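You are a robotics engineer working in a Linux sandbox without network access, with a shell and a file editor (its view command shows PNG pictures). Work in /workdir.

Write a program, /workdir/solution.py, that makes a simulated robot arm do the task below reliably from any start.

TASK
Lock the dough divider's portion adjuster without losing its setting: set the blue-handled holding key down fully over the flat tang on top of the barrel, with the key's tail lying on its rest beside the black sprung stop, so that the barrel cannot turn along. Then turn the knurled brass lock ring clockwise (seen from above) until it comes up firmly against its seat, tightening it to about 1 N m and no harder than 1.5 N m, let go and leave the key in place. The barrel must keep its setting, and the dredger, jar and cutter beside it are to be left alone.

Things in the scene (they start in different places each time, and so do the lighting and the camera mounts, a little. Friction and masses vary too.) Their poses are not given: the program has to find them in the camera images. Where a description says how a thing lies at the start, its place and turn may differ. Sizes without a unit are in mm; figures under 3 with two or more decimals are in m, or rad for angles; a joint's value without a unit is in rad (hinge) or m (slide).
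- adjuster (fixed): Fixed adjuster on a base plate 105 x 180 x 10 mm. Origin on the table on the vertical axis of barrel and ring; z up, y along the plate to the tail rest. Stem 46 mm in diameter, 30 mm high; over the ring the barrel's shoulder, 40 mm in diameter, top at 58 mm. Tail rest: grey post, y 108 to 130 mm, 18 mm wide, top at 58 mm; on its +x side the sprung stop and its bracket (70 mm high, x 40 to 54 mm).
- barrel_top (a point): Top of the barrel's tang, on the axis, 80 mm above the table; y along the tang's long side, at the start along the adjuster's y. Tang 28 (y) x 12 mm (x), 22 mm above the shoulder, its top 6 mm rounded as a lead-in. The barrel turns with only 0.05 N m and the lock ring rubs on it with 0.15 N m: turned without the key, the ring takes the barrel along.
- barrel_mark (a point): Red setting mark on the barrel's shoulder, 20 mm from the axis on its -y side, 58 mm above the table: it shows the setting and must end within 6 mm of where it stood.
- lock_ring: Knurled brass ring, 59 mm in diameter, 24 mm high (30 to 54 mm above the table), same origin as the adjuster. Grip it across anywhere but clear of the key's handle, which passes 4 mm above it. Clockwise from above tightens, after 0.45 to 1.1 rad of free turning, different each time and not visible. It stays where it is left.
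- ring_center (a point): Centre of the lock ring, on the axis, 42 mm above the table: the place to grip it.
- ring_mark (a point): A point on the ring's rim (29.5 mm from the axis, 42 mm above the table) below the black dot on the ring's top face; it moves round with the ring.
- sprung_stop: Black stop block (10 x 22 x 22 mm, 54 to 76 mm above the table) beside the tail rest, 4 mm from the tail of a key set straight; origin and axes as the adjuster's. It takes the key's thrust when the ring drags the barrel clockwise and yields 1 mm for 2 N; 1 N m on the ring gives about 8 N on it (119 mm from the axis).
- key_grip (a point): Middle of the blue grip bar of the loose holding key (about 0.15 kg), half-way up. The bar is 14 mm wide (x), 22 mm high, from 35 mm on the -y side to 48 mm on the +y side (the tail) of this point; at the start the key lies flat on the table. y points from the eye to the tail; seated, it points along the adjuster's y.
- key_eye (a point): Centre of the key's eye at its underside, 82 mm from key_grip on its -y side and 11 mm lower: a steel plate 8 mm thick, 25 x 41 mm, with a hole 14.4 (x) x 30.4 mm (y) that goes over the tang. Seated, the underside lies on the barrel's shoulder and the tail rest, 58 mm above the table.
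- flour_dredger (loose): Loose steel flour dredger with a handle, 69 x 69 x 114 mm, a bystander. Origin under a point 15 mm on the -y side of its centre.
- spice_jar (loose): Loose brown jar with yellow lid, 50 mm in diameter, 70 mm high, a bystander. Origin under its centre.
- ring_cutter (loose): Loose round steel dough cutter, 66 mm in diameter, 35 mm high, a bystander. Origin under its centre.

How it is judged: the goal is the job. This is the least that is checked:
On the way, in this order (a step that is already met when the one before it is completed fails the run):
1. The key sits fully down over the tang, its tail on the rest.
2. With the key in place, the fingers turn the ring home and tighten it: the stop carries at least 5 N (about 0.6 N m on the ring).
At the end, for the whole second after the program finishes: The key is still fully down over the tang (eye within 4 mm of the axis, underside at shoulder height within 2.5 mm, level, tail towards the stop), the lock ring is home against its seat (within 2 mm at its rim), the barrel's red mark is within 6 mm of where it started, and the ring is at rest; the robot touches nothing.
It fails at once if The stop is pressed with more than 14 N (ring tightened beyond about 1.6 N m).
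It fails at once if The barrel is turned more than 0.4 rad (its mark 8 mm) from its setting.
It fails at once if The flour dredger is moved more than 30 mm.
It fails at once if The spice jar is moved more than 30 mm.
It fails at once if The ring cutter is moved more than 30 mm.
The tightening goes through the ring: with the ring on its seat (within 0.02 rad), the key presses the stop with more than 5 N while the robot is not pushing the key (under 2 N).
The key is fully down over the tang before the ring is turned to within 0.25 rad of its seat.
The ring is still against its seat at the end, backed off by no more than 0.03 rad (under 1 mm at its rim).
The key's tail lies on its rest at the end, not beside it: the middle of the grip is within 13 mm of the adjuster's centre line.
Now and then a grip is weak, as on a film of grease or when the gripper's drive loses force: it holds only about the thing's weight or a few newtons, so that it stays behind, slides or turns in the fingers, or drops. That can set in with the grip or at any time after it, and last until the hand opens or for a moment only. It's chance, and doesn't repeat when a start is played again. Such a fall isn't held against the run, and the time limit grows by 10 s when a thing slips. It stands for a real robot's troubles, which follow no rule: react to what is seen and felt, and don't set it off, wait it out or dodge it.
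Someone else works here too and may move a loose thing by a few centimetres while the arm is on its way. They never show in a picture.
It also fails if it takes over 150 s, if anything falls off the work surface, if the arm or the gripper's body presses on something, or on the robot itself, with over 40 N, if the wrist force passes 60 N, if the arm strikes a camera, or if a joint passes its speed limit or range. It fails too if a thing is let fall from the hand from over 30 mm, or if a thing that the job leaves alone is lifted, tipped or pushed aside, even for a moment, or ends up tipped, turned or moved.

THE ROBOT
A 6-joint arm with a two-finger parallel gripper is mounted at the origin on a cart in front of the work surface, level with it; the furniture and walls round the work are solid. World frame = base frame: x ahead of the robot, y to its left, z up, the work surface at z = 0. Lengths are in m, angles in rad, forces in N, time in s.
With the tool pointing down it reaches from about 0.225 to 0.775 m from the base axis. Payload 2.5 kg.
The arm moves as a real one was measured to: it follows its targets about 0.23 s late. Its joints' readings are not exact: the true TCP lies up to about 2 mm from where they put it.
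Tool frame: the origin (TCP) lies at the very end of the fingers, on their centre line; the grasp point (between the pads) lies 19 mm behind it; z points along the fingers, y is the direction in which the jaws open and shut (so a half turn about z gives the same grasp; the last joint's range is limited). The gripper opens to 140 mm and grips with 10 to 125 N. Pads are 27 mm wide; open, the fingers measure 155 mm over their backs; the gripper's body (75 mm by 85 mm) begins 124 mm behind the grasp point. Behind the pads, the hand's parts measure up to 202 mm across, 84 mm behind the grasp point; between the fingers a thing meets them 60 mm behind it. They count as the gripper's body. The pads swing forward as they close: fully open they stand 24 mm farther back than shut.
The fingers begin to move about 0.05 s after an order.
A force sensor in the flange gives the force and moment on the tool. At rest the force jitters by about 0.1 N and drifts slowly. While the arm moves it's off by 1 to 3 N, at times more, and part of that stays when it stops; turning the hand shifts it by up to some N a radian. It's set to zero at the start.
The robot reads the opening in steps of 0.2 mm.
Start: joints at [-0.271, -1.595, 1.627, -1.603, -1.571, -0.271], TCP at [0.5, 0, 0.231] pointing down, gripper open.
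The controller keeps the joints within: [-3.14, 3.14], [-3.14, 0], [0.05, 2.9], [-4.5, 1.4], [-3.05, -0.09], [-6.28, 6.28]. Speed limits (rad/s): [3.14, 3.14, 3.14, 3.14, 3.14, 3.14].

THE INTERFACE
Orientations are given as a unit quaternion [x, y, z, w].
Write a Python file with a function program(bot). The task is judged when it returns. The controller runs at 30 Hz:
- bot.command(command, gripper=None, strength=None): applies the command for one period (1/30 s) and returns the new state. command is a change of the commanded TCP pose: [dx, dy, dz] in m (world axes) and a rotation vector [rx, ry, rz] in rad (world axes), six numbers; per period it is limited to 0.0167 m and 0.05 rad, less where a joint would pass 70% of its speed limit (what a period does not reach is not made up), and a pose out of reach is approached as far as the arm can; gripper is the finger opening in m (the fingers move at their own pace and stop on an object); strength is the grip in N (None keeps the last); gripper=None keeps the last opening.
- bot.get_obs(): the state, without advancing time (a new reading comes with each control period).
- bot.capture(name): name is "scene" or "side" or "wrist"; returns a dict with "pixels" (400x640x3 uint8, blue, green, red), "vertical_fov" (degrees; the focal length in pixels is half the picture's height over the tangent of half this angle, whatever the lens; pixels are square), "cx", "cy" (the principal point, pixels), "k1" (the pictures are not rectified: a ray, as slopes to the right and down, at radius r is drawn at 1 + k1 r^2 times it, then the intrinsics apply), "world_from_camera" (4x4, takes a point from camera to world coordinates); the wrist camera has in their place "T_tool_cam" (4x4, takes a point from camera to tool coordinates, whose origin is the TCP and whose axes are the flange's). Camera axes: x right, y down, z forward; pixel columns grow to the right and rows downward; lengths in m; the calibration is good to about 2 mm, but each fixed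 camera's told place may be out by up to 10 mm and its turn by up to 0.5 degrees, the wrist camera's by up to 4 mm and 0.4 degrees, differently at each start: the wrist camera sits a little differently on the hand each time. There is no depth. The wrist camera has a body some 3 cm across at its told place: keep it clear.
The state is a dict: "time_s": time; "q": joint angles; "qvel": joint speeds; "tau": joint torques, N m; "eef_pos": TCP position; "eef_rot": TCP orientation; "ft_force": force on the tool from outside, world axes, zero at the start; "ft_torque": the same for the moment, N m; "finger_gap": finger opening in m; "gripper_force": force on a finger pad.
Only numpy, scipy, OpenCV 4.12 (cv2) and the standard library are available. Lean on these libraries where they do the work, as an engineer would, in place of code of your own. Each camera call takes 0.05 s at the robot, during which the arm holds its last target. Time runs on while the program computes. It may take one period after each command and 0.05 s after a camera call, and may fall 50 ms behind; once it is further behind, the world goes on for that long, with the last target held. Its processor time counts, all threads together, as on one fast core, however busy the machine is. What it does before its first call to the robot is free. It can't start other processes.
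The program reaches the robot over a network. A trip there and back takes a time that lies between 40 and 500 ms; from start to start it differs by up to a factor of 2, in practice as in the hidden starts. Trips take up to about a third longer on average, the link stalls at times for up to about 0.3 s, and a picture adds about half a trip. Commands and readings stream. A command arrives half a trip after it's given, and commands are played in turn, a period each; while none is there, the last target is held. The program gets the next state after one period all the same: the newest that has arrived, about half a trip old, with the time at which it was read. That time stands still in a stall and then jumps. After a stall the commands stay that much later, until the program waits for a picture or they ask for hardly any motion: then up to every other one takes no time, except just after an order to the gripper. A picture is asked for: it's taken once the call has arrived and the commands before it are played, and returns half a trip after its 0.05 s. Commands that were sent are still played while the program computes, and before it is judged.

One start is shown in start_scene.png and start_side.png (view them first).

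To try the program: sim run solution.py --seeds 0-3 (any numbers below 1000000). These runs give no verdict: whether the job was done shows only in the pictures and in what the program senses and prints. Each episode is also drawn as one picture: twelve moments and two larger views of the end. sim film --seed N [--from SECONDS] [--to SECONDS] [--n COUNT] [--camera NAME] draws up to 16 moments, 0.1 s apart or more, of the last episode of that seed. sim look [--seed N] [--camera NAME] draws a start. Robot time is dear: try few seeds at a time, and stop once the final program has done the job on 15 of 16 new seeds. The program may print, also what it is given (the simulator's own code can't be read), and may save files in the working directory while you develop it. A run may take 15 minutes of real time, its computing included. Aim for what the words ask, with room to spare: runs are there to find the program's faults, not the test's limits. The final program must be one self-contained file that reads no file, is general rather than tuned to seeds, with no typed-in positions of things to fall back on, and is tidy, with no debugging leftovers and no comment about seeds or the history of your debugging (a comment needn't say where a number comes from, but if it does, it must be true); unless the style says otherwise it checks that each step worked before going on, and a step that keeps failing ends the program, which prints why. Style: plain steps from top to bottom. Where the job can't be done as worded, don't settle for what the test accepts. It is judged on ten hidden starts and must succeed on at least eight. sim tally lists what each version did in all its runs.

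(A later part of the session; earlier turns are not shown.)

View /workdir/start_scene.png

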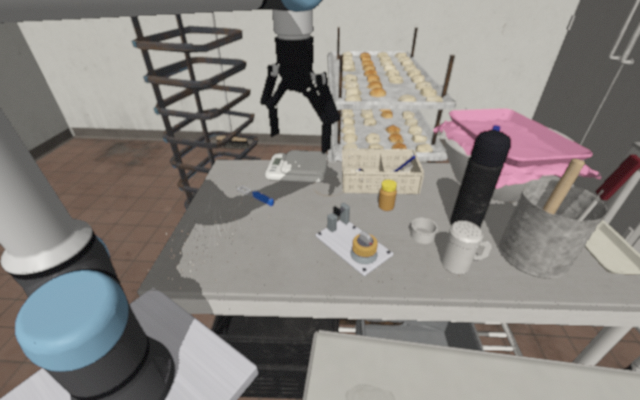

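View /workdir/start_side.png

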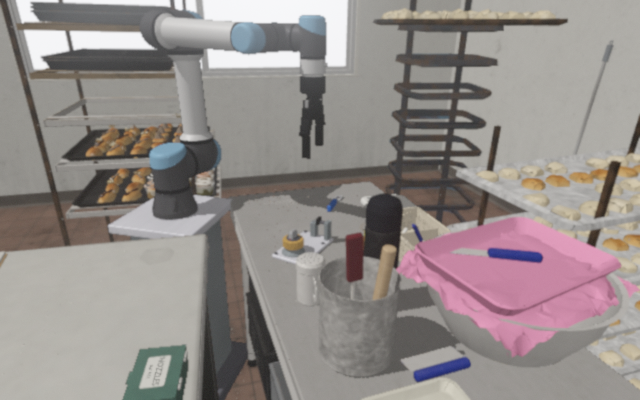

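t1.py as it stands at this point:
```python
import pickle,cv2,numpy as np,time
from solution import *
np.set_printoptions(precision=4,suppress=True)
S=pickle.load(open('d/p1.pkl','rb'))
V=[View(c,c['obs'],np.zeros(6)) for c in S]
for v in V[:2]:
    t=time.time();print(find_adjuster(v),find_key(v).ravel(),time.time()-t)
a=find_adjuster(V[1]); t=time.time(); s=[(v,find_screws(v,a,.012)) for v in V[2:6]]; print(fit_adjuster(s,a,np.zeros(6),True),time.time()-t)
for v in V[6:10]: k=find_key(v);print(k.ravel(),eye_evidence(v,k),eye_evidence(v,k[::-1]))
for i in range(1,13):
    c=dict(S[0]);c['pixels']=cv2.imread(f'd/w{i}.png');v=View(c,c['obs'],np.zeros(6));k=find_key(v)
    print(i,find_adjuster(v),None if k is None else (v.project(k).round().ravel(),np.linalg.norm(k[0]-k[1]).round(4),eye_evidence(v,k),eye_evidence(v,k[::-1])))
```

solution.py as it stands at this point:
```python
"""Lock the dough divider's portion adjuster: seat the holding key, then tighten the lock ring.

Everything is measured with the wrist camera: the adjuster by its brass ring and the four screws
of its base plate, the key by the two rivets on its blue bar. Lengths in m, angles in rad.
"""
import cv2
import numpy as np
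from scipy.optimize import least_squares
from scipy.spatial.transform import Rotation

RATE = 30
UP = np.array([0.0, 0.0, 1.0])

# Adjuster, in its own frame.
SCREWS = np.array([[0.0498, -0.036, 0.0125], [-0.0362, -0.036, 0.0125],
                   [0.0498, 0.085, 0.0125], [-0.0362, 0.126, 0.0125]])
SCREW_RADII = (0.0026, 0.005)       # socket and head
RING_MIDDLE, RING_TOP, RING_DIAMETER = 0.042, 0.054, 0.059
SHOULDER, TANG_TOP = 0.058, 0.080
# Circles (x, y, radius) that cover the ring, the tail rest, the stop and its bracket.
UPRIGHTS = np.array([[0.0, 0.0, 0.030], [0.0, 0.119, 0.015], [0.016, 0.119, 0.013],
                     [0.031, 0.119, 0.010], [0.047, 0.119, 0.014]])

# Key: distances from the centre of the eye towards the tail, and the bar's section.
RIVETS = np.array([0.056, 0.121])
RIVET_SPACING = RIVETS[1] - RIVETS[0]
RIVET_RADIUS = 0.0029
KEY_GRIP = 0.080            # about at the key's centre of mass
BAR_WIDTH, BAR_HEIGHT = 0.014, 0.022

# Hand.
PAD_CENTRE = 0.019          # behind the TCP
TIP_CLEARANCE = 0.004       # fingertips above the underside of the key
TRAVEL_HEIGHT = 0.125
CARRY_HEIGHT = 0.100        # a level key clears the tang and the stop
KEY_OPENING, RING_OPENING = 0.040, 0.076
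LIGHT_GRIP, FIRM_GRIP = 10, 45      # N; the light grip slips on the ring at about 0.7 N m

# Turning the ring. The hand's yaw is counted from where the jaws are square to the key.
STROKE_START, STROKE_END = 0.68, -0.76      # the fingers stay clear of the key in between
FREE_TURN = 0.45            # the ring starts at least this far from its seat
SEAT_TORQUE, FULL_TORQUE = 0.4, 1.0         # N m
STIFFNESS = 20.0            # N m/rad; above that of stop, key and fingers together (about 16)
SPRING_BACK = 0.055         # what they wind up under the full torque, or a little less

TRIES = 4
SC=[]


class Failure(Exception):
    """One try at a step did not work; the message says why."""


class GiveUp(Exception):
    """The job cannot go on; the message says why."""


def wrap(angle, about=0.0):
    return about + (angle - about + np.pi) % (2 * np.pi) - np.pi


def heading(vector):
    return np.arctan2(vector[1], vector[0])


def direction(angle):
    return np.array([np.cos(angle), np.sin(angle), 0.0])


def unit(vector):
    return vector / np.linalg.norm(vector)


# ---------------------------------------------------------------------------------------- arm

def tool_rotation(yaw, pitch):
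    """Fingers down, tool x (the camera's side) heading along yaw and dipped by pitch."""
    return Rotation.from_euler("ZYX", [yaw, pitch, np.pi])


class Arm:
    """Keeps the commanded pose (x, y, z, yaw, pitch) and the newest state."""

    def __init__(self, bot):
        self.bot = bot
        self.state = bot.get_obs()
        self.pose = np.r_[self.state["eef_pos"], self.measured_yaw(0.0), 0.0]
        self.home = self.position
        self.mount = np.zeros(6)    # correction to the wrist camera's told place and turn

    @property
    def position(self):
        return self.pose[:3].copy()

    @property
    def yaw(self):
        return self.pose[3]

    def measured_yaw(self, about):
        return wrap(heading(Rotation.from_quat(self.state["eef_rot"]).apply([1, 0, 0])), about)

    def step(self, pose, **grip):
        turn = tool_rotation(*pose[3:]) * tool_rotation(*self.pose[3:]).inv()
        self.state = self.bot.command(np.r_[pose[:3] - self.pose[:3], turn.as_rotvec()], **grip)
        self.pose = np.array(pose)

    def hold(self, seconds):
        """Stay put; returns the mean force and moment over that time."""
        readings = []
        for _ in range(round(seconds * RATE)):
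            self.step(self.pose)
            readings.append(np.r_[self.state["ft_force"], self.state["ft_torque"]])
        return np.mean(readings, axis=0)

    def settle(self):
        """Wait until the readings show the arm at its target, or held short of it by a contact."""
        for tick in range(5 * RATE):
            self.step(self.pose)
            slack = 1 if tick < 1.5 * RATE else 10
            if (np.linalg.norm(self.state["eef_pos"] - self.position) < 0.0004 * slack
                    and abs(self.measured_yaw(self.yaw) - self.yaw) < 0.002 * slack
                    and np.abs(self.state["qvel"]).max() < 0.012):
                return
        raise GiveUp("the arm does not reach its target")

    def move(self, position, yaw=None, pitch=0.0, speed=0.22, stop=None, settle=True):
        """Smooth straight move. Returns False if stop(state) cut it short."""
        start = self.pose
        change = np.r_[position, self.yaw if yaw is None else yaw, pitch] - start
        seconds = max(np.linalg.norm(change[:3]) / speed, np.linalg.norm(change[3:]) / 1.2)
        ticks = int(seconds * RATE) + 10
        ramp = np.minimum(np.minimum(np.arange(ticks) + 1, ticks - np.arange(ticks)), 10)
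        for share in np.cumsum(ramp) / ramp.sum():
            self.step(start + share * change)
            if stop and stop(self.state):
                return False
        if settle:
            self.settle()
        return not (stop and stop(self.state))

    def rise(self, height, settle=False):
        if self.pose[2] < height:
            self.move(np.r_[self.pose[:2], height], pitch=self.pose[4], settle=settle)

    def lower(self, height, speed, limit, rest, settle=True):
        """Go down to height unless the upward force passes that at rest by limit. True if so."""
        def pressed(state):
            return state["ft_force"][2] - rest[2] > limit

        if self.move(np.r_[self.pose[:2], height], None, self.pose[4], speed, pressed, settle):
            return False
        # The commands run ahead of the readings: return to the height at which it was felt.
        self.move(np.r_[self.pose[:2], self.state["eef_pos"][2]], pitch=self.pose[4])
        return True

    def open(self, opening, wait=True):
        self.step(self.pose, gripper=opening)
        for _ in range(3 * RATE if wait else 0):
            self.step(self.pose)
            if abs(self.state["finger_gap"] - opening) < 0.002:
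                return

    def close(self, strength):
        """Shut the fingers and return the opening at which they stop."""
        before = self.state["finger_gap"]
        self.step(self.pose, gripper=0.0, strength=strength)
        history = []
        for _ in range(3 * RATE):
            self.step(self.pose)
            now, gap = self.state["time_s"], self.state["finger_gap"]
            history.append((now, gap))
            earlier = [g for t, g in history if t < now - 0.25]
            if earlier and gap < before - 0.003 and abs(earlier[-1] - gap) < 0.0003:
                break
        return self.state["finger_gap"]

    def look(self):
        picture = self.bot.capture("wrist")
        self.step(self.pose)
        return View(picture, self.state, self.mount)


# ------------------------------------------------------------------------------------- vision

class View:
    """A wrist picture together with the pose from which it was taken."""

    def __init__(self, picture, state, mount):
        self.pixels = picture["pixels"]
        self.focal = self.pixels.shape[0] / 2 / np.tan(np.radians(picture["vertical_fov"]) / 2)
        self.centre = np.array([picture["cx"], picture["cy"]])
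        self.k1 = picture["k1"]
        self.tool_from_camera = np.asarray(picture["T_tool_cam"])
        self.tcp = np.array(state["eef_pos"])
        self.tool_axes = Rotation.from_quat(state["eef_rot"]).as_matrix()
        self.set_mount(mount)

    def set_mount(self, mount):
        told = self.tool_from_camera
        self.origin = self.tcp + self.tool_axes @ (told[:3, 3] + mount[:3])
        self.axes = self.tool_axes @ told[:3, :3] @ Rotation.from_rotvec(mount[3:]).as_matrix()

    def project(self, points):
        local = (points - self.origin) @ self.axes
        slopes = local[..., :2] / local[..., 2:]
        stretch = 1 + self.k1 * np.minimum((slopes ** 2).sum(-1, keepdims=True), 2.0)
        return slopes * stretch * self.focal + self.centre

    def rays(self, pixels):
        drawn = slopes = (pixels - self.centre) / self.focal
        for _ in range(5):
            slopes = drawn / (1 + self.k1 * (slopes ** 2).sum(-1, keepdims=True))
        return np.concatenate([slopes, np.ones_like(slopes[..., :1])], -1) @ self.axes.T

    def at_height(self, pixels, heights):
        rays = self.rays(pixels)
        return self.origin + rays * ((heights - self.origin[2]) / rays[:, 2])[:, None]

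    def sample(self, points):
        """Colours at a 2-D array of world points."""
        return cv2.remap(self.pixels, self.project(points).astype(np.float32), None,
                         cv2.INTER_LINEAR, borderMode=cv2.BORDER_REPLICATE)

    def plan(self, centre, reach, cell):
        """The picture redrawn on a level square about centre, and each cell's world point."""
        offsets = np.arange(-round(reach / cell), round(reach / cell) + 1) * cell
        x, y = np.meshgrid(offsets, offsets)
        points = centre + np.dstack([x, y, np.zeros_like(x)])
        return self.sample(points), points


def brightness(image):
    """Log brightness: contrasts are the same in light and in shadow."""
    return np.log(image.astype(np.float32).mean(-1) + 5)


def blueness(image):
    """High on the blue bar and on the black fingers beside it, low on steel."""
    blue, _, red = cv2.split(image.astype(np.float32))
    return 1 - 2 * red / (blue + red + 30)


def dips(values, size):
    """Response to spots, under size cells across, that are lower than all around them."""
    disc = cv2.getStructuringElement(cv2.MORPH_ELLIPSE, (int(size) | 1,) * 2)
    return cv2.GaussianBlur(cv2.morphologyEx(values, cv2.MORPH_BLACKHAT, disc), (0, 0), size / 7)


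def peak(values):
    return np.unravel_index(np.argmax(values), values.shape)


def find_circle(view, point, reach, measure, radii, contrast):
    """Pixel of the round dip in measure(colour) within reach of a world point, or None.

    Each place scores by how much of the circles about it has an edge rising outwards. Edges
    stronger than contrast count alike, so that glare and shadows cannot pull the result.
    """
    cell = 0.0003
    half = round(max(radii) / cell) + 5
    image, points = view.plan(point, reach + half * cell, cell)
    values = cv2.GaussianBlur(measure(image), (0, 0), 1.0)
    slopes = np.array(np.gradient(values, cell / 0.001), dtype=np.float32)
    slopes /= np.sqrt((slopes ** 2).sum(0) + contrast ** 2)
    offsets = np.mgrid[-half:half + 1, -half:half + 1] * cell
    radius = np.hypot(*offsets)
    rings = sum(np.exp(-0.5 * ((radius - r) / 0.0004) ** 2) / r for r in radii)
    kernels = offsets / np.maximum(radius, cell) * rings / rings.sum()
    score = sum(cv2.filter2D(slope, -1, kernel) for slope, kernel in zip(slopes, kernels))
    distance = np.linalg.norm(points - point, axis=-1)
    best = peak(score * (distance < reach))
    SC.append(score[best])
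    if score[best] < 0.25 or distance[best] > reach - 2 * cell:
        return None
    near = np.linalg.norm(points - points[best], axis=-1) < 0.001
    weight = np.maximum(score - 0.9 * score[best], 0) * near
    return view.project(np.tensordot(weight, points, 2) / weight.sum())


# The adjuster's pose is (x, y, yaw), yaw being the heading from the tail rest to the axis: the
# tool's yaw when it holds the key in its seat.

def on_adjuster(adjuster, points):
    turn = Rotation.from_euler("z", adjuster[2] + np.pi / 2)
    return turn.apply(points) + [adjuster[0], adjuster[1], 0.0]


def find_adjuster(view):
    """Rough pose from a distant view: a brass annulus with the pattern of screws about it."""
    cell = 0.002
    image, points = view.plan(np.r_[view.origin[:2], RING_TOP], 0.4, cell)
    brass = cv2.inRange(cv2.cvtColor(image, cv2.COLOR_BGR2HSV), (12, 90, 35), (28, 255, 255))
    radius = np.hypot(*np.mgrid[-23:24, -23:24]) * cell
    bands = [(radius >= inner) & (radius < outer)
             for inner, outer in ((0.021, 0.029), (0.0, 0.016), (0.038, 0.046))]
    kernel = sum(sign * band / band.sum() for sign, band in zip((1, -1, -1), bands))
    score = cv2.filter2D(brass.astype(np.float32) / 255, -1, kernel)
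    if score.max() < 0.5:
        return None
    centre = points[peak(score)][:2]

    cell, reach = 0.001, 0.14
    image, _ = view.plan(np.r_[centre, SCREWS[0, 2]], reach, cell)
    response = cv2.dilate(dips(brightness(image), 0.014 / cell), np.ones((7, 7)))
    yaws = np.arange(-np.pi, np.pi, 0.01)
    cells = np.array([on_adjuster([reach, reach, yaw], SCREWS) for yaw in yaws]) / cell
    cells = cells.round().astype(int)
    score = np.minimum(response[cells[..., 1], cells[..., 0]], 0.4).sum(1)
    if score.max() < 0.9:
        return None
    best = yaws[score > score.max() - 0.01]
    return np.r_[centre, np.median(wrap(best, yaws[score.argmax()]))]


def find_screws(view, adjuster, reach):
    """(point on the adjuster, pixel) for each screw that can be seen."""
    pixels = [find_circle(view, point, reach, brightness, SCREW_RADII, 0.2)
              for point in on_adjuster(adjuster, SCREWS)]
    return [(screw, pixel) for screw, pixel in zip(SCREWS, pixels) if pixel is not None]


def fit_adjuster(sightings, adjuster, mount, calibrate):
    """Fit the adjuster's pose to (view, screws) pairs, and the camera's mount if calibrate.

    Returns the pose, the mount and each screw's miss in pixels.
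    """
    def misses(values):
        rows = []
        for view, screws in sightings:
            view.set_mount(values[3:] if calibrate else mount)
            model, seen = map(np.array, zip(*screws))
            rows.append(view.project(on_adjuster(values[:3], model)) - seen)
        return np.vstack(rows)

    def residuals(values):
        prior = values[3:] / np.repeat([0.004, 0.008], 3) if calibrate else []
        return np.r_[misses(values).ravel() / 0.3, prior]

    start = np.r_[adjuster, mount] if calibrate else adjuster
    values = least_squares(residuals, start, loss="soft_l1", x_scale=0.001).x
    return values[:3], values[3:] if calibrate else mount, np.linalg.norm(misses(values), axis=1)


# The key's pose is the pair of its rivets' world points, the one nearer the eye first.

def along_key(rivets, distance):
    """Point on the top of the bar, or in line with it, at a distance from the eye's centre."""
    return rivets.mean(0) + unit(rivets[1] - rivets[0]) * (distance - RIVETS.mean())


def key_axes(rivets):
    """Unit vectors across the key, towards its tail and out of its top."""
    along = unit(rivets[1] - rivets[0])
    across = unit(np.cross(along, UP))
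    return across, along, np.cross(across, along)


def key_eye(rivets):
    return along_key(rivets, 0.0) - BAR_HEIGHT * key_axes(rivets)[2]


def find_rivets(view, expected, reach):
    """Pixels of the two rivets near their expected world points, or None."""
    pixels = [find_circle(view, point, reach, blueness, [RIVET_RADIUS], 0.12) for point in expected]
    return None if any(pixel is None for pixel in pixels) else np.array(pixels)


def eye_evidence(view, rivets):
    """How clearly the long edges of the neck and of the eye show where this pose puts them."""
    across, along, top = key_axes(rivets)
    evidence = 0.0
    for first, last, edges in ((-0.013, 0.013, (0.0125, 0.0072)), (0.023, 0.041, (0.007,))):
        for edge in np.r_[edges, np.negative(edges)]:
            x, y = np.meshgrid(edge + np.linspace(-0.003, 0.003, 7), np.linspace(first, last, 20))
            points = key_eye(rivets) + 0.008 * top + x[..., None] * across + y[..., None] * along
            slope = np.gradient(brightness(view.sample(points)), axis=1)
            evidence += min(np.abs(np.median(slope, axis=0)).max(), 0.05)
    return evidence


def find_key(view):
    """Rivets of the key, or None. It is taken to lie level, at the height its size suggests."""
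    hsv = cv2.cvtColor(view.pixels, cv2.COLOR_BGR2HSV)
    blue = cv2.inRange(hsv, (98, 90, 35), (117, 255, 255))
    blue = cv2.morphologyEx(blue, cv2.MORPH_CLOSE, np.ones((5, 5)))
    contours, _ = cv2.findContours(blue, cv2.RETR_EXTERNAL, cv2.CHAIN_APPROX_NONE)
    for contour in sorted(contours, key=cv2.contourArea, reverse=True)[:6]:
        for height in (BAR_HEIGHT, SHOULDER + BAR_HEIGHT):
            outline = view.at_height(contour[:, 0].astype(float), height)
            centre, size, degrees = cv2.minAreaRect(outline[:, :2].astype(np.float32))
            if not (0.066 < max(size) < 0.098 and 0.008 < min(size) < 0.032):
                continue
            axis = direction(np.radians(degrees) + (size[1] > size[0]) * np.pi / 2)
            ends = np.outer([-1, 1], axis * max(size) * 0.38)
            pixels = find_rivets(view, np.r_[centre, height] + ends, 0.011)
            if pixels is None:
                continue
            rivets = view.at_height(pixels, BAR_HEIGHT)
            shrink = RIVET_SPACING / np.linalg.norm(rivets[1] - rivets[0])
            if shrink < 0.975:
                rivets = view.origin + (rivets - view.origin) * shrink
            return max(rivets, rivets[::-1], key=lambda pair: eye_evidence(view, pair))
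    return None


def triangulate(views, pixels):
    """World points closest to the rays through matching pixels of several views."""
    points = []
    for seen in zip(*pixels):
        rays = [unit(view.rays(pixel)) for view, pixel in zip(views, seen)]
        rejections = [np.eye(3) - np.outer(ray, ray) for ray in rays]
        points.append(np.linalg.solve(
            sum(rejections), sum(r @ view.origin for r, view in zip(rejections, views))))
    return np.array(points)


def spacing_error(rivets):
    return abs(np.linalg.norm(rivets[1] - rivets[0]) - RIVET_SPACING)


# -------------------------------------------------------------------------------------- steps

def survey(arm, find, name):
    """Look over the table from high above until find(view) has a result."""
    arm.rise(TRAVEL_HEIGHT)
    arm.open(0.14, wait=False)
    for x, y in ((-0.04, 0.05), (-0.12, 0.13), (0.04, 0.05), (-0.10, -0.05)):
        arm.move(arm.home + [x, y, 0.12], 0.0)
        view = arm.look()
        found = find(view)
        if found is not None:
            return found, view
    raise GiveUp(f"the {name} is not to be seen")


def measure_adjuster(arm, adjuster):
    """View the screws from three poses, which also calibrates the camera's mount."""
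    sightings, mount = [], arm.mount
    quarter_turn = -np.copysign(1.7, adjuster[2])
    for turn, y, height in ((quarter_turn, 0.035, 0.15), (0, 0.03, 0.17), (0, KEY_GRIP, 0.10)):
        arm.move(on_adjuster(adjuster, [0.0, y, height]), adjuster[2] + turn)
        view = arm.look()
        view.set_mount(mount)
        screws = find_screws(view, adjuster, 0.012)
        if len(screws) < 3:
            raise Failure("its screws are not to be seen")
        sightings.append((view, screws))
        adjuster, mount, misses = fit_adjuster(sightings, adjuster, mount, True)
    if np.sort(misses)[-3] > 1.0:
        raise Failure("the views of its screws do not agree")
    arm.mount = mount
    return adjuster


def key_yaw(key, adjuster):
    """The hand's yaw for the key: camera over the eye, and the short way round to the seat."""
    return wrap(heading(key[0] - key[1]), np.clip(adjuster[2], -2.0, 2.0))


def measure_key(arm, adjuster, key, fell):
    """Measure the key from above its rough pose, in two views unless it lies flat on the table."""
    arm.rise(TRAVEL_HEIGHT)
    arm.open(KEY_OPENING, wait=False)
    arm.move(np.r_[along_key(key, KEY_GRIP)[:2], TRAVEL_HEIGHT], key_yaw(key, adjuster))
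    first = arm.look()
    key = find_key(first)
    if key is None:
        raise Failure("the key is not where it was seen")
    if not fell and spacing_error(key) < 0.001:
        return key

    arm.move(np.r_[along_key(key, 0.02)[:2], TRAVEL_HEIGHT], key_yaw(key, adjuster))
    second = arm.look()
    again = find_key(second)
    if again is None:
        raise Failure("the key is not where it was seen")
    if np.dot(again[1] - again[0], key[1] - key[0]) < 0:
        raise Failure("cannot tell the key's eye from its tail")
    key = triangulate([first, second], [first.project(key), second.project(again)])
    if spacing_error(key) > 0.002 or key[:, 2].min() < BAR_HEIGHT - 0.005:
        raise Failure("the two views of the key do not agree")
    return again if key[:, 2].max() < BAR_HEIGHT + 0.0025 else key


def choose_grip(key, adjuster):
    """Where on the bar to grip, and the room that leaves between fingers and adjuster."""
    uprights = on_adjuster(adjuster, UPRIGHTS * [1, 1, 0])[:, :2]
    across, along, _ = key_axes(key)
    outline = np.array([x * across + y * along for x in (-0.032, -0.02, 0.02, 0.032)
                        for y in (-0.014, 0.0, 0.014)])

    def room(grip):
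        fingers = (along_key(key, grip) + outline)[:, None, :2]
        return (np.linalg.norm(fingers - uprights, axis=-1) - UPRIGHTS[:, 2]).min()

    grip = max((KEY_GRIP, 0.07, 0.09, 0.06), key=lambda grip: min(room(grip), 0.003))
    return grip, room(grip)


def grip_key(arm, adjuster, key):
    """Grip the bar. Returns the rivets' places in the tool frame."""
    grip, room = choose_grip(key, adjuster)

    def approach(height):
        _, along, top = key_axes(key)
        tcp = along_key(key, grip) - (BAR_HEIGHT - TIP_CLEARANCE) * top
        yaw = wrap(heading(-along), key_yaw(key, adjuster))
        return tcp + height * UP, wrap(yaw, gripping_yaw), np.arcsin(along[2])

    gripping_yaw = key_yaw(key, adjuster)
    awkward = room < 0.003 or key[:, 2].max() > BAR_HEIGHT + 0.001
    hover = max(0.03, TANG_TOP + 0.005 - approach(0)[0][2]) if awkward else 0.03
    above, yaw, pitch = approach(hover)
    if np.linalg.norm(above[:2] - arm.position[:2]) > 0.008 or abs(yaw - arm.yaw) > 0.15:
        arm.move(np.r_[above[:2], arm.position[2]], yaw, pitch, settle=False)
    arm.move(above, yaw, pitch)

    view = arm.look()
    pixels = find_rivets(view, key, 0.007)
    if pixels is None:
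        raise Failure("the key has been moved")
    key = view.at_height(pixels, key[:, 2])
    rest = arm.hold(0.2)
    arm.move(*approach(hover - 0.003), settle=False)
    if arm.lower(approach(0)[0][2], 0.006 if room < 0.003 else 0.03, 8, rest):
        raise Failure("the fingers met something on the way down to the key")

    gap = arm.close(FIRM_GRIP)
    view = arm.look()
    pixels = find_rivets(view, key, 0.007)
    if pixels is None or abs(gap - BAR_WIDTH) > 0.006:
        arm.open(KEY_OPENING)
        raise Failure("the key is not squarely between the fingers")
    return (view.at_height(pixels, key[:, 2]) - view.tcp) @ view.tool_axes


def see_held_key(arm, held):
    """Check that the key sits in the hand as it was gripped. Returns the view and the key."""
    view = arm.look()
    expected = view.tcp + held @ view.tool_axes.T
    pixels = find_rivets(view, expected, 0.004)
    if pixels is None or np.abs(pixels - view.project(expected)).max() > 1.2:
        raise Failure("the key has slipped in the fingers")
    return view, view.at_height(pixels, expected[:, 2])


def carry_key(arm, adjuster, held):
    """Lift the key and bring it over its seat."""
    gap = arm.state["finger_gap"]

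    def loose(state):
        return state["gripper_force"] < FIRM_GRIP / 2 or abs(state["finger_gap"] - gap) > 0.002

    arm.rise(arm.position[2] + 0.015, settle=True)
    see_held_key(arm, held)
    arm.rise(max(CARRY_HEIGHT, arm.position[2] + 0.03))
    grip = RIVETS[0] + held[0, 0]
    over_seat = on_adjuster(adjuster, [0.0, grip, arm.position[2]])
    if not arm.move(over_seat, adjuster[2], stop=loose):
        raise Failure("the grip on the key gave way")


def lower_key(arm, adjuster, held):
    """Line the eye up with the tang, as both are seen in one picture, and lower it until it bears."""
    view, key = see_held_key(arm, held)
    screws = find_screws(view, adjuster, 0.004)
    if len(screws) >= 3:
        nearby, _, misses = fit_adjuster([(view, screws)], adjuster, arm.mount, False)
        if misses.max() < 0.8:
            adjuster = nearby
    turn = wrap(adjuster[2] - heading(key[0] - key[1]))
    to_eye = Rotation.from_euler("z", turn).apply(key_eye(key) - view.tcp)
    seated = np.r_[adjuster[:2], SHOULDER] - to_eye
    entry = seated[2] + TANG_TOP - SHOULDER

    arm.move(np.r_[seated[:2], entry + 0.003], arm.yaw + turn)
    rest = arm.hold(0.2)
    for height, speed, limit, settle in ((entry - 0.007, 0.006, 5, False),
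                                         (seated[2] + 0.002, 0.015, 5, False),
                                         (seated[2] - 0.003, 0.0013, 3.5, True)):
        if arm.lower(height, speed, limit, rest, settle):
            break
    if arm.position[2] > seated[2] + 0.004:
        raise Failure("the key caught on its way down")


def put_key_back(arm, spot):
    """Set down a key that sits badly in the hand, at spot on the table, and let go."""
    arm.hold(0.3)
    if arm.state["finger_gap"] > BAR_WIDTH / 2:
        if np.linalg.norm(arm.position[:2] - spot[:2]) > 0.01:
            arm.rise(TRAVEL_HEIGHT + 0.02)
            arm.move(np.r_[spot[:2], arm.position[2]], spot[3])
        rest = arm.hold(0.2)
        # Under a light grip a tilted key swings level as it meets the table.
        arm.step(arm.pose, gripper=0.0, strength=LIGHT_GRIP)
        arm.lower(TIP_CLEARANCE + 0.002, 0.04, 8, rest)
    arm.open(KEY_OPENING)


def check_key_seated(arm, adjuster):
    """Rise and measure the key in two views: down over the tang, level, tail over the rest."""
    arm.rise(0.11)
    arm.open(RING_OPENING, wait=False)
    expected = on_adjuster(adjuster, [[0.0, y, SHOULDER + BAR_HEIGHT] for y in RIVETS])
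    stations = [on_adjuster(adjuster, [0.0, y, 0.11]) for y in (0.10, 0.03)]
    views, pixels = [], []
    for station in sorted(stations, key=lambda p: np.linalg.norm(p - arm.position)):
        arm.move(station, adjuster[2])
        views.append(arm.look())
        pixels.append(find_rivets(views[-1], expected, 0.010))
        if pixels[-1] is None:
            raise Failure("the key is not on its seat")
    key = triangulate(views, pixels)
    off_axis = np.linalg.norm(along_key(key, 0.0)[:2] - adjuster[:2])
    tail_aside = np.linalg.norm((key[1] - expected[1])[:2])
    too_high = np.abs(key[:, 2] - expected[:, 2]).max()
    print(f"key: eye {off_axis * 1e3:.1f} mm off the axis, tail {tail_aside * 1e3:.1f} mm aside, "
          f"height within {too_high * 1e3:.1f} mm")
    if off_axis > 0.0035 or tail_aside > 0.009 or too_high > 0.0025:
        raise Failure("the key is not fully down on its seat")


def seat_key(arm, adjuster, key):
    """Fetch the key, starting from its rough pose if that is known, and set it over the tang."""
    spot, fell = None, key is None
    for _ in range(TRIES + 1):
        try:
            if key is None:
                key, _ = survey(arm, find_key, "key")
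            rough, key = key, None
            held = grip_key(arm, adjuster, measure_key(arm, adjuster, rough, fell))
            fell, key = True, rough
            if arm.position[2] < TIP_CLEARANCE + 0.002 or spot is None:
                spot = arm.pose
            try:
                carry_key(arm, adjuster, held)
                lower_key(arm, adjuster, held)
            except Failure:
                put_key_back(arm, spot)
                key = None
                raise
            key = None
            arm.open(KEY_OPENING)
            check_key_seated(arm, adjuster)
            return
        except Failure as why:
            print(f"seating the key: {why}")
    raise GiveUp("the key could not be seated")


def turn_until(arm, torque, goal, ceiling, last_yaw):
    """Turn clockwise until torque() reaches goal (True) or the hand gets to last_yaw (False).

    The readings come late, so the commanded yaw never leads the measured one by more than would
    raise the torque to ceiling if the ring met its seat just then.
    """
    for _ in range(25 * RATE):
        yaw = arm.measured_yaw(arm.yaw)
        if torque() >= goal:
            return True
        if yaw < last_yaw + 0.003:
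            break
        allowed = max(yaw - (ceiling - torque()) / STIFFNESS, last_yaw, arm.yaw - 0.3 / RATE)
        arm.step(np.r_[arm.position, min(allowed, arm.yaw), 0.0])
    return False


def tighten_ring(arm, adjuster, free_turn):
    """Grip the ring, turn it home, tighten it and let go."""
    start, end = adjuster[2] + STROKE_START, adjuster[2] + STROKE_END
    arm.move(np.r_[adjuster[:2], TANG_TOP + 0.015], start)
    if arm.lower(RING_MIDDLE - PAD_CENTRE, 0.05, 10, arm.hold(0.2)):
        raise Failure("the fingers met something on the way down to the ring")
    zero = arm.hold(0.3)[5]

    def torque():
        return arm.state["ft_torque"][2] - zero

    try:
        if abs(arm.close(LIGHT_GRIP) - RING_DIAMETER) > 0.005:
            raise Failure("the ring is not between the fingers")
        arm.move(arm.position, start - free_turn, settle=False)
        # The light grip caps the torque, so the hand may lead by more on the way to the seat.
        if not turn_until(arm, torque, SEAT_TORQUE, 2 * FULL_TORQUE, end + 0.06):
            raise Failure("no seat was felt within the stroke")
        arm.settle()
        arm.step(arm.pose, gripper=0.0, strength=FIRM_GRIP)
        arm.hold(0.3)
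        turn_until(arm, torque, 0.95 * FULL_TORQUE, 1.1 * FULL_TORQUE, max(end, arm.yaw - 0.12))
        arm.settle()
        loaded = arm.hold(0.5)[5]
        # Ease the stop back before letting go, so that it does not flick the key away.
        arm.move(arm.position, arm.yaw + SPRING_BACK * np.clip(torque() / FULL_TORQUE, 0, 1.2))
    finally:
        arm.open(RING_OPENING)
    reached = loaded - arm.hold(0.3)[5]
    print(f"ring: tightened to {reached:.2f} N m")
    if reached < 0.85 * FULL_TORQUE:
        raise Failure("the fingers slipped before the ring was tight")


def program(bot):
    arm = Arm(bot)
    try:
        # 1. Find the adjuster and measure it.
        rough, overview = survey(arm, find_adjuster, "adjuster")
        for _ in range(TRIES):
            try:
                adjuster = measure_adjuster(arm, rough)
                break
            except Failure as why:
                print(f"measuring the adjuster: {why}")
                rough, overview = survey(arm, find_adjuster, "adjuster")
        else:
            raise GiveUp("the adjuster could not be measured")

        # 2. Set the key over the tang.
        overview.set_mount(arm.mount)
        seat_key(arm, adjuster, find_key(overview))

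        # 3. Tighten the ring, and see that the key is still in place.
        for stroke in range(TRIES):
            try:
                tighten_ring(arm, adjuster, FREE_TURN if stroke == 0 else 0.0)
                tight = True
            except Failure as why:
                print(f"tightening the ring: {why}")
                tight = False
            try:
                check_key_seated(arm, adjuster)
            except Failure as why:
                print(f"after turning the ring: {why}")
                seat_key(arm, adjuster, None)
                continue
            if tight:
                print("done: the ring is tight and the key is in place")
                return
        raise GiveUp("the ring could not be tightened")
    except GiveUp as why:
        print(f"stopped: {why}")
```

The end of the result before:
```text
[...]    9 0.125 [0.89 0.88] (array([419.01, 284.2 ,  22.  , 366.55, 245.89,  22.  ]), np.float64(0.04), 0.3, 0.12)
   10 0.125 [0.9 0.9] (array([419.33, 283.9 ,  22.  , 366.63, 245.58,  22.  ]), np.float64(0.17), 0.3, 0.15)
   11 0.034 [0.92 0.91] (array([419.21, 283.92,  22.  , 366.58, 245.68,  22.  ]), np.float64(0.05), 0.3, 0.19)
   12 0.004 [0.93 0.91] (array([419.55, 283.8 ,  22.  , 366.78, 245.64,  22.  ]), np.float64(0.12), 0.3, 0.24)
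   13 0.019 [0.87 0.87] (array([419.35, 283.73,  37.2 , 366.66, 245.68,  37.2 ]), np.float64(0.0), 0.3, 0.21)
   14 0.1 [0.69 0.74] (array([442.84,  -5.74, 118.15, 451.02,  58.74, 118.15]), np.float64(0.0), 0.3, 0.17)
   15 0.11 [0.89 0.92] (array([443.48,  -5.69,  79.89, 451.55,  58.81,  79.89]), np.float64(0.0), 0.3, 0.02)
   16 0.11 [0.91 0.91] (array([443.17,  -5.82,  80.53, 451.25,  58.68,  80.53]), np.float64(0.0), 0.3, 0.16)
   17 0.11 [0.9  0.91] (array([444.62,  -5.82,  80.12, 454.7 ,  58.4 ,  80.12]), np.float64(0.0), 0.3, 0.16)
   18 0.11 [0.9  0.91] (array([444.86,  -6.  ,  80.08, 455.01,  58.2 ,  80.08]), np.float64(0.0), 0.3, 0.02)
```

```bash
cd /workdir; python3 - <<'E'
s=open('solution.py').read()
def rep(a,b):
    global s
    assert s.count(a)==1,a
    s=s.replace(a,b)
def cut(a,b,new):
    global s
    i=s.index(a); j=s.index(b,i); s=s[:i]+new+s[j:]
rep('\nSC=[]',''); rep('    SC.append(score[best])\n','')
rep('radii, contrast):','radii, contrast, least):'); rep('score[best] < 0.25','score[best] < least')
rep('SCREW_RADII, 0.2)','SCREW_RADII, 0.2, 0.4)')
rep('''    pixels = [find_circle(view, point, reach, blueness, [RIVET_RADIUS], 0.12) for point in expected]''',
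'''    pixels = [find_circle(view, point, reach, blueness, [RIVET_RADIUS], 0.12, 0.52)
              for point in expected]''')
rep('''            slope = np.gradient(brightness(view.sample(points)), axis=1)
''','''            strip = brightness(view.sample(points))
            off_the_fingers = strip.min(axis=1, keepdims=True) > np.log(22)
            slope = np.gradient(strip, axis=1) * off_the_fingers
''')
cut('def key_yaw','def measure_key','''def key_yaw(key, about):
    """The hand's yaw for the key, which puts the camera over the eye."""
    return wrap(heading(key[0] - key[1]), about)


''')
cut('def measure_key','def choose_grip','''def measure_key(arm, adjuster, key, disturbed):
    """Measure the key from above its rough pose, in two views unless it lies flat on the table."""
    arm.rise(TRAVEL_HEIGHT)
    arm.open(KEY_OPENING, wait=False)
    yaw = key_yaw(key, np.clip(adjuster[2], -2.0, 2.0))     # the short way round to the seat
    views, pixels = [], []
    for station in (KEY_GRIP, 0.025):
        arm.move(np.r_[along_key(key, station)[:2], TRAVEL_HEIGHT], key_yaw(key, yaw))
        views.append(arm.look())
        key = find_key(views[-1])
        if key is None:
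            raise Failure("the key is not where it was seen")
        if not disturbed and key[0, 2] < BAR_HEIGHT + 0.001 and spacing_error(key) < 0.001:
            return key
        pixels.append(views[-1].project(key))
    key = triangulate(views, pixels)
    if spacing_error(key) > 0.002 or key[:, 2].min() < BAR_HEIGHT - 0.005:
        raise Failure("the two views of the key do not agree")
    if key[:, 2].max() < BAR_HEIGHT + 0.0025:
        return views[-1].at_height(pixels[-1], BAR_HEIGHT)
    return key


''')
cut('def grip_key','def see_held_key','''def grip_pose(arm, key, grip, height):
    """Position, yaw and pitch of the hand at a height above its grip on the bar."""
    _, along, top = key_axes(key)
    tcp = along_key(key, grip) - (BAR_HEIGHT - TIP_CLEARANCE) * top
    return tcp + height * UP, key_yaw(key, arm.yaw), np.arcsin(along[2])


def grip_key(arm, adjuster, key):
    """Grip the bar. Returns the rivets' places in the tool frame."""
    grip, room = choose_grip(key, adjuster)
    cramped = room < 0.003
    hover = 0.03
    if cramped:
        hover = max(hover, TANG_TOP + 0.005 - grip_pose(arm, key, grip, 0.0)[0][2])
    above, yaw, pitch = grip_pose(arm, key, grip, hover)
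    if np.linalg.norm(above[:2] - arm.position[:2]) > 0.008 or abs(yaw - arm.yaw) > 0.15:
        arm.move(np.r_[above[:2], max(above[2], arm.position[2])], yaw, pitch, settle=False)
    arm.move(above, yaw, pitch)

    view = arm.look()
    pixels = find_rivets(view, key, 0.007)
    if pixels is None:
        raise Failure("the key has been moved")
    key = view.at_height(pixels, key[:, 2])
    rest = arm.hold(0.2)
    arm.move(*grip_pose(arm, key, grip, hover - 0.003), settle=False)
    if arm.lower(grip_pose(arm, key, grip, 0.0)[0][2], 0.006 if cramped else 0.03, 8, rest):
        raise Failure("the fingers met something on the way down to the key")

    for _ in range(2):
        gap = arm.close(FIRM_GRIP)
        view = arm.look()
        pixels = find_rivets(view, key, 0.007)
        if (pixels is not None and abs(gap - BAR_WIDTH) < 0.006
                and arm.state["gripper_force"] > FIRM_GRIP / 2):
            return (view.at_height(pixels, key[:, 2]) - view.tcp) @ view.tool_axes
        print("seating the key: no firm grip on the bar")
        arm.open(KEY_OPENING)
    raise Failure("the key could not be gripped")


''')
cut('def put_key_back','def turn_until','''def put_key_back(arm, spot):
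    """Let go of a key that sits badly in the hand: on the table at the pose spot, if still held."""
    arm.hold(0.3)
    if arm.state["finger_gap"] > BAR_WIDTH / 2:
        if np.linalg.norm(arm.position[:2] - spot[:2]) > 0.01:
            arm.rise(TRAVEL_HEIGHT + 0.02)
            arm.move(np.r_[spot[:2], arm.position[2]], spot[3])
        # Under a light grip a tilted key swings level as it meets the table.
        arm.step(arm.pose, gripper=0.0, strength=LIGHT_GRIP)
        rest = arm.hold(0.3)
        slow_from = min(TIP_CLEARANCE + BAR_HEIGHT, arm.position[2])
        if not arm.lower(slow_from, 0.05, 6, rest):
            arm.lower(TIP_CLEARANCE, 0.004, 4, rest)
    arm.open(KEY_OPENING)


def seated_rivets(adjuster):
    return on_adjuster(adjuster, [[0.0, y, SHOULDER + BAR_HEIGHT] for y in RIVETS])


def is_seated(key, adjuster):
    """Whether the key is down over the tang and level, with its tail over the rest."""
    error = key - seated_rivets(adjuster)
    return (np.linalg.norm(along_key(key, 0.0)[:2] - adjuster[:2]) < 0.0035
            and np.linalg.norm(error[1, :2]) < 0.009 and np.abs(error[:, 2]).max() < 0.0025)


def key_seen_seated(arm, adjuster):
    """Rise with the hand empty and measure the key on its seat in two views."""
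    height = 0.11
    arm.rise(height)
    arm.open(RING_OPENING, wait=False)
    stations = [on_adjuster(adjuster, [0.0, y, height]) for y in (0.10, 0.03)]
    views, pixels = [], []
    for station in sorted(stations, key=lambda p: np.linalg.norm(p - arm.position)):
        arm.move(station, adjuster[2])
        views.append(arm.look())
        pixels.append(find_rivets(views[-1], seated_rivets(adjuster), 0.010))
        if pixels[-1] is None:
            return False
    return is_seated(triangulate(views, pixels), adjuster)


def seat_key(arm, adjuster, rough, disturbed=False):
    """Fetch the key, starting from its rough pose if that is known, and set it over the tang."""
    spot = None
    for _ in range(TRIES + 2):
        try:
            if rough is None:
                rough, _ = survey(arm, find_key, "key")
            key, rough = rough, None
            key = measure_key(arm, adjuster, key, disturbed)
            if is_seated(key, adjuster):
                return
            rough = key
            held = grip_key(arm, adjuster, key)
            rough, disturbed = None, True
            if spot is None or arm.position[2] < TIP_CLEARANCE + 0.002:
                spot = arm.pose
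            try:
                carry_key(arm, adjuster, held)
                lower_key(arm, adjuster, held)
            except Failure:
                put_key_back(arm, spot)
                if np.linalg.norm(arm.position[:2] - key[0, :2]) < 0.05:
                    rough = key
                raise
            arm.open(KEY_OPENING)
            if not key_seen_seated(arm, adjuster):
                raise Failure("the key is not fully down on its seat")
            return
        except Failure as why:
            print(f"seating the key: {why}")
    raise GiveUp("the key could not be seated")


''')
rep('''def tighten_ring(arm, adjuster, free_turn):
    """Grip the ring, turn it home, tighten it and let go."""
''','''def tighten_ring(arm, adjuster, untouched):
    """Grip the ring, turn it home, tighten it and let go.

    An untouched ring is run home quickly under the light grip, which caps the torque. After a
    failed stroke the ring may be anywhere: then it is gripped firmly and turned slowly throughout.
    """
''')
cut('        if abs(arm.close(LIGHT_GRIP)','            raise Failure("no seat','''        if abs(arm.close(LIGHT_GRIP if untouched else FIRM_GRIP) - RING_DIAMETER) > 0.006:
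            raise Failure("the ring is not between the fingers")
        if untouched:
            arm.move(arm.position, start - FREE_TURN, settle=False)
        ceiling = (2.0 if untouched else 1.3) * FULL_TORQUE
        if not turn_until(arm, torque, SEAT_TORQUE, ceiling, end + 0.06):
''')
cut('        for stroke in range(TRIES)','        raise GiveUp("the ring could','''        for stroke in range(TRIES):
            try:
                tighten_ring(arm, adjuster, untouched=stroke == 0)
                tight = True
            except Failure as why:
                print(f"tightening the ring: {why}")
                tight = False
            if not key_seen_seated(arm, adjuster):
                print("the key has left its seat")
                seat_key(arm, adjuster, None, disturbed=True)
            elif tight:
                print("done: the ring is tight and the key is in place")
                return
''')
open('solution.py','w').write(s)
E
cat > wrap.txt <<'E'

_program = program
_is_seated = is_seated
def is_seated(key, adjuster):
    print('   seat err mm', Rotation.from_euler('z',-adjuster[2]-np.pi/2).apply(key-seated_rivets(adjuster)).ravel().round(4)*1e3)
    return _is_seated(key, adjuster)
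def program(bot):
    import pickle, time, os, traceback
    class B:
        log=[]; pics=[]; fired=0; left=0; seen=0; want={}
        def get_obs(s): return bot.get_obs()
        def command(s,c,**k):
            k0=dict(k); s.want.update(k)
            if FAULT and s.log:
                o=s.log[-1][2]
                key=o['gripper_force']>30 and o['finger_gap']<.02
                if not s.fired:
                    if FAULT[0]=='drop' and key and o['eef_pos'][2]>.09:
                        s.seen+=1
                        if s.seen>FAULT[1]: s.fired=1; s.left=12; k=dict(gripper=.022); print('   INJECT drop',o['time_s'])
                    if FAULT[0]=='ring' and .05<o['finger_gap']<.062 and o['gripper_force']>5 and o['ft_torque'][2]>FAULT[1]:
                        s.fired=1; s.left=-1; k=dict(gripper=.0605); print('   INJECT ring',o['time_s'])
                elif s.left>0:
                    s.left-=1
                    if s.left==0: k=dict(s.want)
                elif s.left<0:
                    if k.get('gripper',0)>0: s.left=0
                    else: k={}
            o=bot.command(c,**k); s.log.append((np.array(c),k0,o)); return o
        def capture(s,n):
            c=bot.capture(n); s.pics.append((len(s.log),c)); return c
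    b=B(); np.set_printoptions(precision=2,suppress=True,linewidth=160)
    try: _program(b)
    except Exception: print(traceback.format_exc())
    g=[o for _,_,o in b.log if .05<o['finger_gap']<.062 and o['gripper_force']>5]
    if g: print('   peak Mz %.2f'%max(o['ft_torque'][2] for o in g), 'ring from %.1f to %.1f'%(g[0]['time_s'],g[-1]['time_s']))
    fn='d/r_%s_%d.pkl'%(time.strftime('%H%M%S'),np.random.default_rng().integers(1000)); pickle.dump((b.log,b.pics),open(fn,'wb')); print(fn)
E
cat > dev.sh <<'E'
f=dev_$1.py; (cat solution.py; echo "FAULT=${2:-None}"; cat wrap.txt) > $f; sim run $f --seeds $1; rm $f
E
python3 t1.py | tail -16 | cut -c1-170; sh dev.sh 6 "('drop',5)";  sh dev.sh 7 "('drop',60)"; sh dev.sh 8 "('ring',0.85)"
```

```text
[0.5375 0.3207 0.022  0.5452 0.2561 0.022 ] 0.3 0.024240255
[0.5378 0.3206 0.022  0.5455 0.2561 0.022 ] 0.3 0.03086853
[0.5379 0.3206 0.022  0.5457 0.2562 0.022 ] 0.3 0.039153337
[0.5326 0.3204 0.022  0.5399 0.2558 0.022 ] 0.3 0.029850245
1 [ 0.5532 -0.2021 -1.2816] (array([112., 173.,  72., 187.]), np.float64(0.0652), np.float32(0.2336104), np.float32(0.067531705))
2 [ 0.5432 -0.0841 -1.8166] (array([162., 166., 198., 140.]), np.float64(0.0646), np.float32(0.2916255), np.float32(0.019342303))
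3 [ 0.5372 -0.2021 -1.5266] (array([131., 175., 169., 152.]), np.float64(0.0653), np.float32(0.26958847), np.float32(0.02099967))
4 [ 0.5012 -0.1361 -1.8066] (array([ 85., 175.,  43., 155.]), np.float64(0.0645), np.float32(0.26653433), np.float32(0.046272755))
5 [ 0.4412 -0.0621 -1.6916] None
6 [ 0.4432 -0.1781 -1.6266] (array([235., 150., 267., 185.]), np.float64(0.0652), np.float32(0.2958517), np.float32(0.02667141))
7 [ 0.4652 -0.1321 -1.7066] (array([256., 220., 249., 262.]), np.float64(0.0654), np.float32(0.25982982), np.float32(0.011717796))
8 [ 0.4212 -0.1301 -1.3566] (array([197., 204., 158., 221.]), np.float64(0.0649), 0.3, np.float32(0.022870183))
9 [ 0.5552 -0.1001 -1.3916] (array([182., 215., 142., 228.]), np.float64(0.0649), 0.3, np.float32(0.060044814))
10 [ 0.5252 -0.1281 -1.7666] None
11 [ 0.5852 -0.2141 -1.8466] (array([152., 176., 196., 190.]), np.float64(0.0643), 0.3, np.float32(0.0113226175))
12 [ 0.4352 -0.0261 -1.7616] (array([100., 160.,  55., 154.]), np.float64(0.0656), 0.3, np.float32(0.009660721))
seed 6: ran (101.98 s)
  peaks (forces smoothed over 0.04 s; joint_speed as a share of its limit): {'wrist_N': 13.27, 'joint_speed': 0.37}
  printed:
       seat err mm [ 83.5 239.  -58.   37.5 128.1 -58. ]
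       INJECT drop 26.125
    seating the key: the grip on the key gave way
    seating the key: the key is not where it was seen
       seat err mm [ 78.1 124.5 -58.   23.8  23.6 -58. ]
       seat err mm [ 0.3 -0.3 -0.   0.3 -0.4  0.4]
    ring: tightened to 1.02 N m
       seat err mm [ 1.4 -0.4  0.4  3.5 -0.7  0.9]
    done: the ring is tight and the key is in place
       peak Mz 1.10 ring from 84.5 to 94.8
    d/r_060629_504.pkl
seed 6 drawn, picture: /workdir/pics/film_8_6.png
1 run
seed 7: stopped at 55.96 s: the force at the wrist passed 60 N (55.96 s)
  peaks (forces smoothed over 0.04 s; joint_speed as a share of its limit): {'wrist_N': 60.5, 'joint_speed': 0.37}
  printed:
       seat err mm [ -54.4  158.   -58.  -119.4   96.1  -58. ]
       INJECT drop 29.5917
    seating the key: the key has slipped in the fingers
       seat err mm [-0.2 -0.2  0.2 -0.3 -0.3  0.5]
seed 7 drawn, picture: /workdir/pics/film_9_7.png
1 run
seed 8: ran (82.69 s, 0.08 s of it while the program computed)
  peaks (forces smoothed over 0.04 s; joint_speed as a share of its limit): {'wrist_N': 15.14, 'joint_speed': 0.43}; upsets: ['holding_key was moved 16 mm at 14.0 s']
  printed:
       seat err mm [109.  246.1 -58.   95.  244.7 -58. ]
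       seat err mm [ 0.1 -0.5  0.5 -0.1 -0.3  0.3]
       INJECT ring 55.4667
    ring: tightened to 0.01 N m
    tightening the ring: the fingers slipped before the ring was tight
       seat err mm [ 1.2 -0.4  0.3  2.3 -0.6  0.7]
    ring: tightened to 0.97 N m
       seat err mm [ 1.8 -0.6  0.6  3.8 -0.8  0.8]
    done: the ring is tight and the key is in place
       peak Mz 1.03 ring from 48.9 to 74.6
    d/r_060853_177.pkl
seed 8 drawn, picture: /workdir/pics/film_10_8.png
1 run
```

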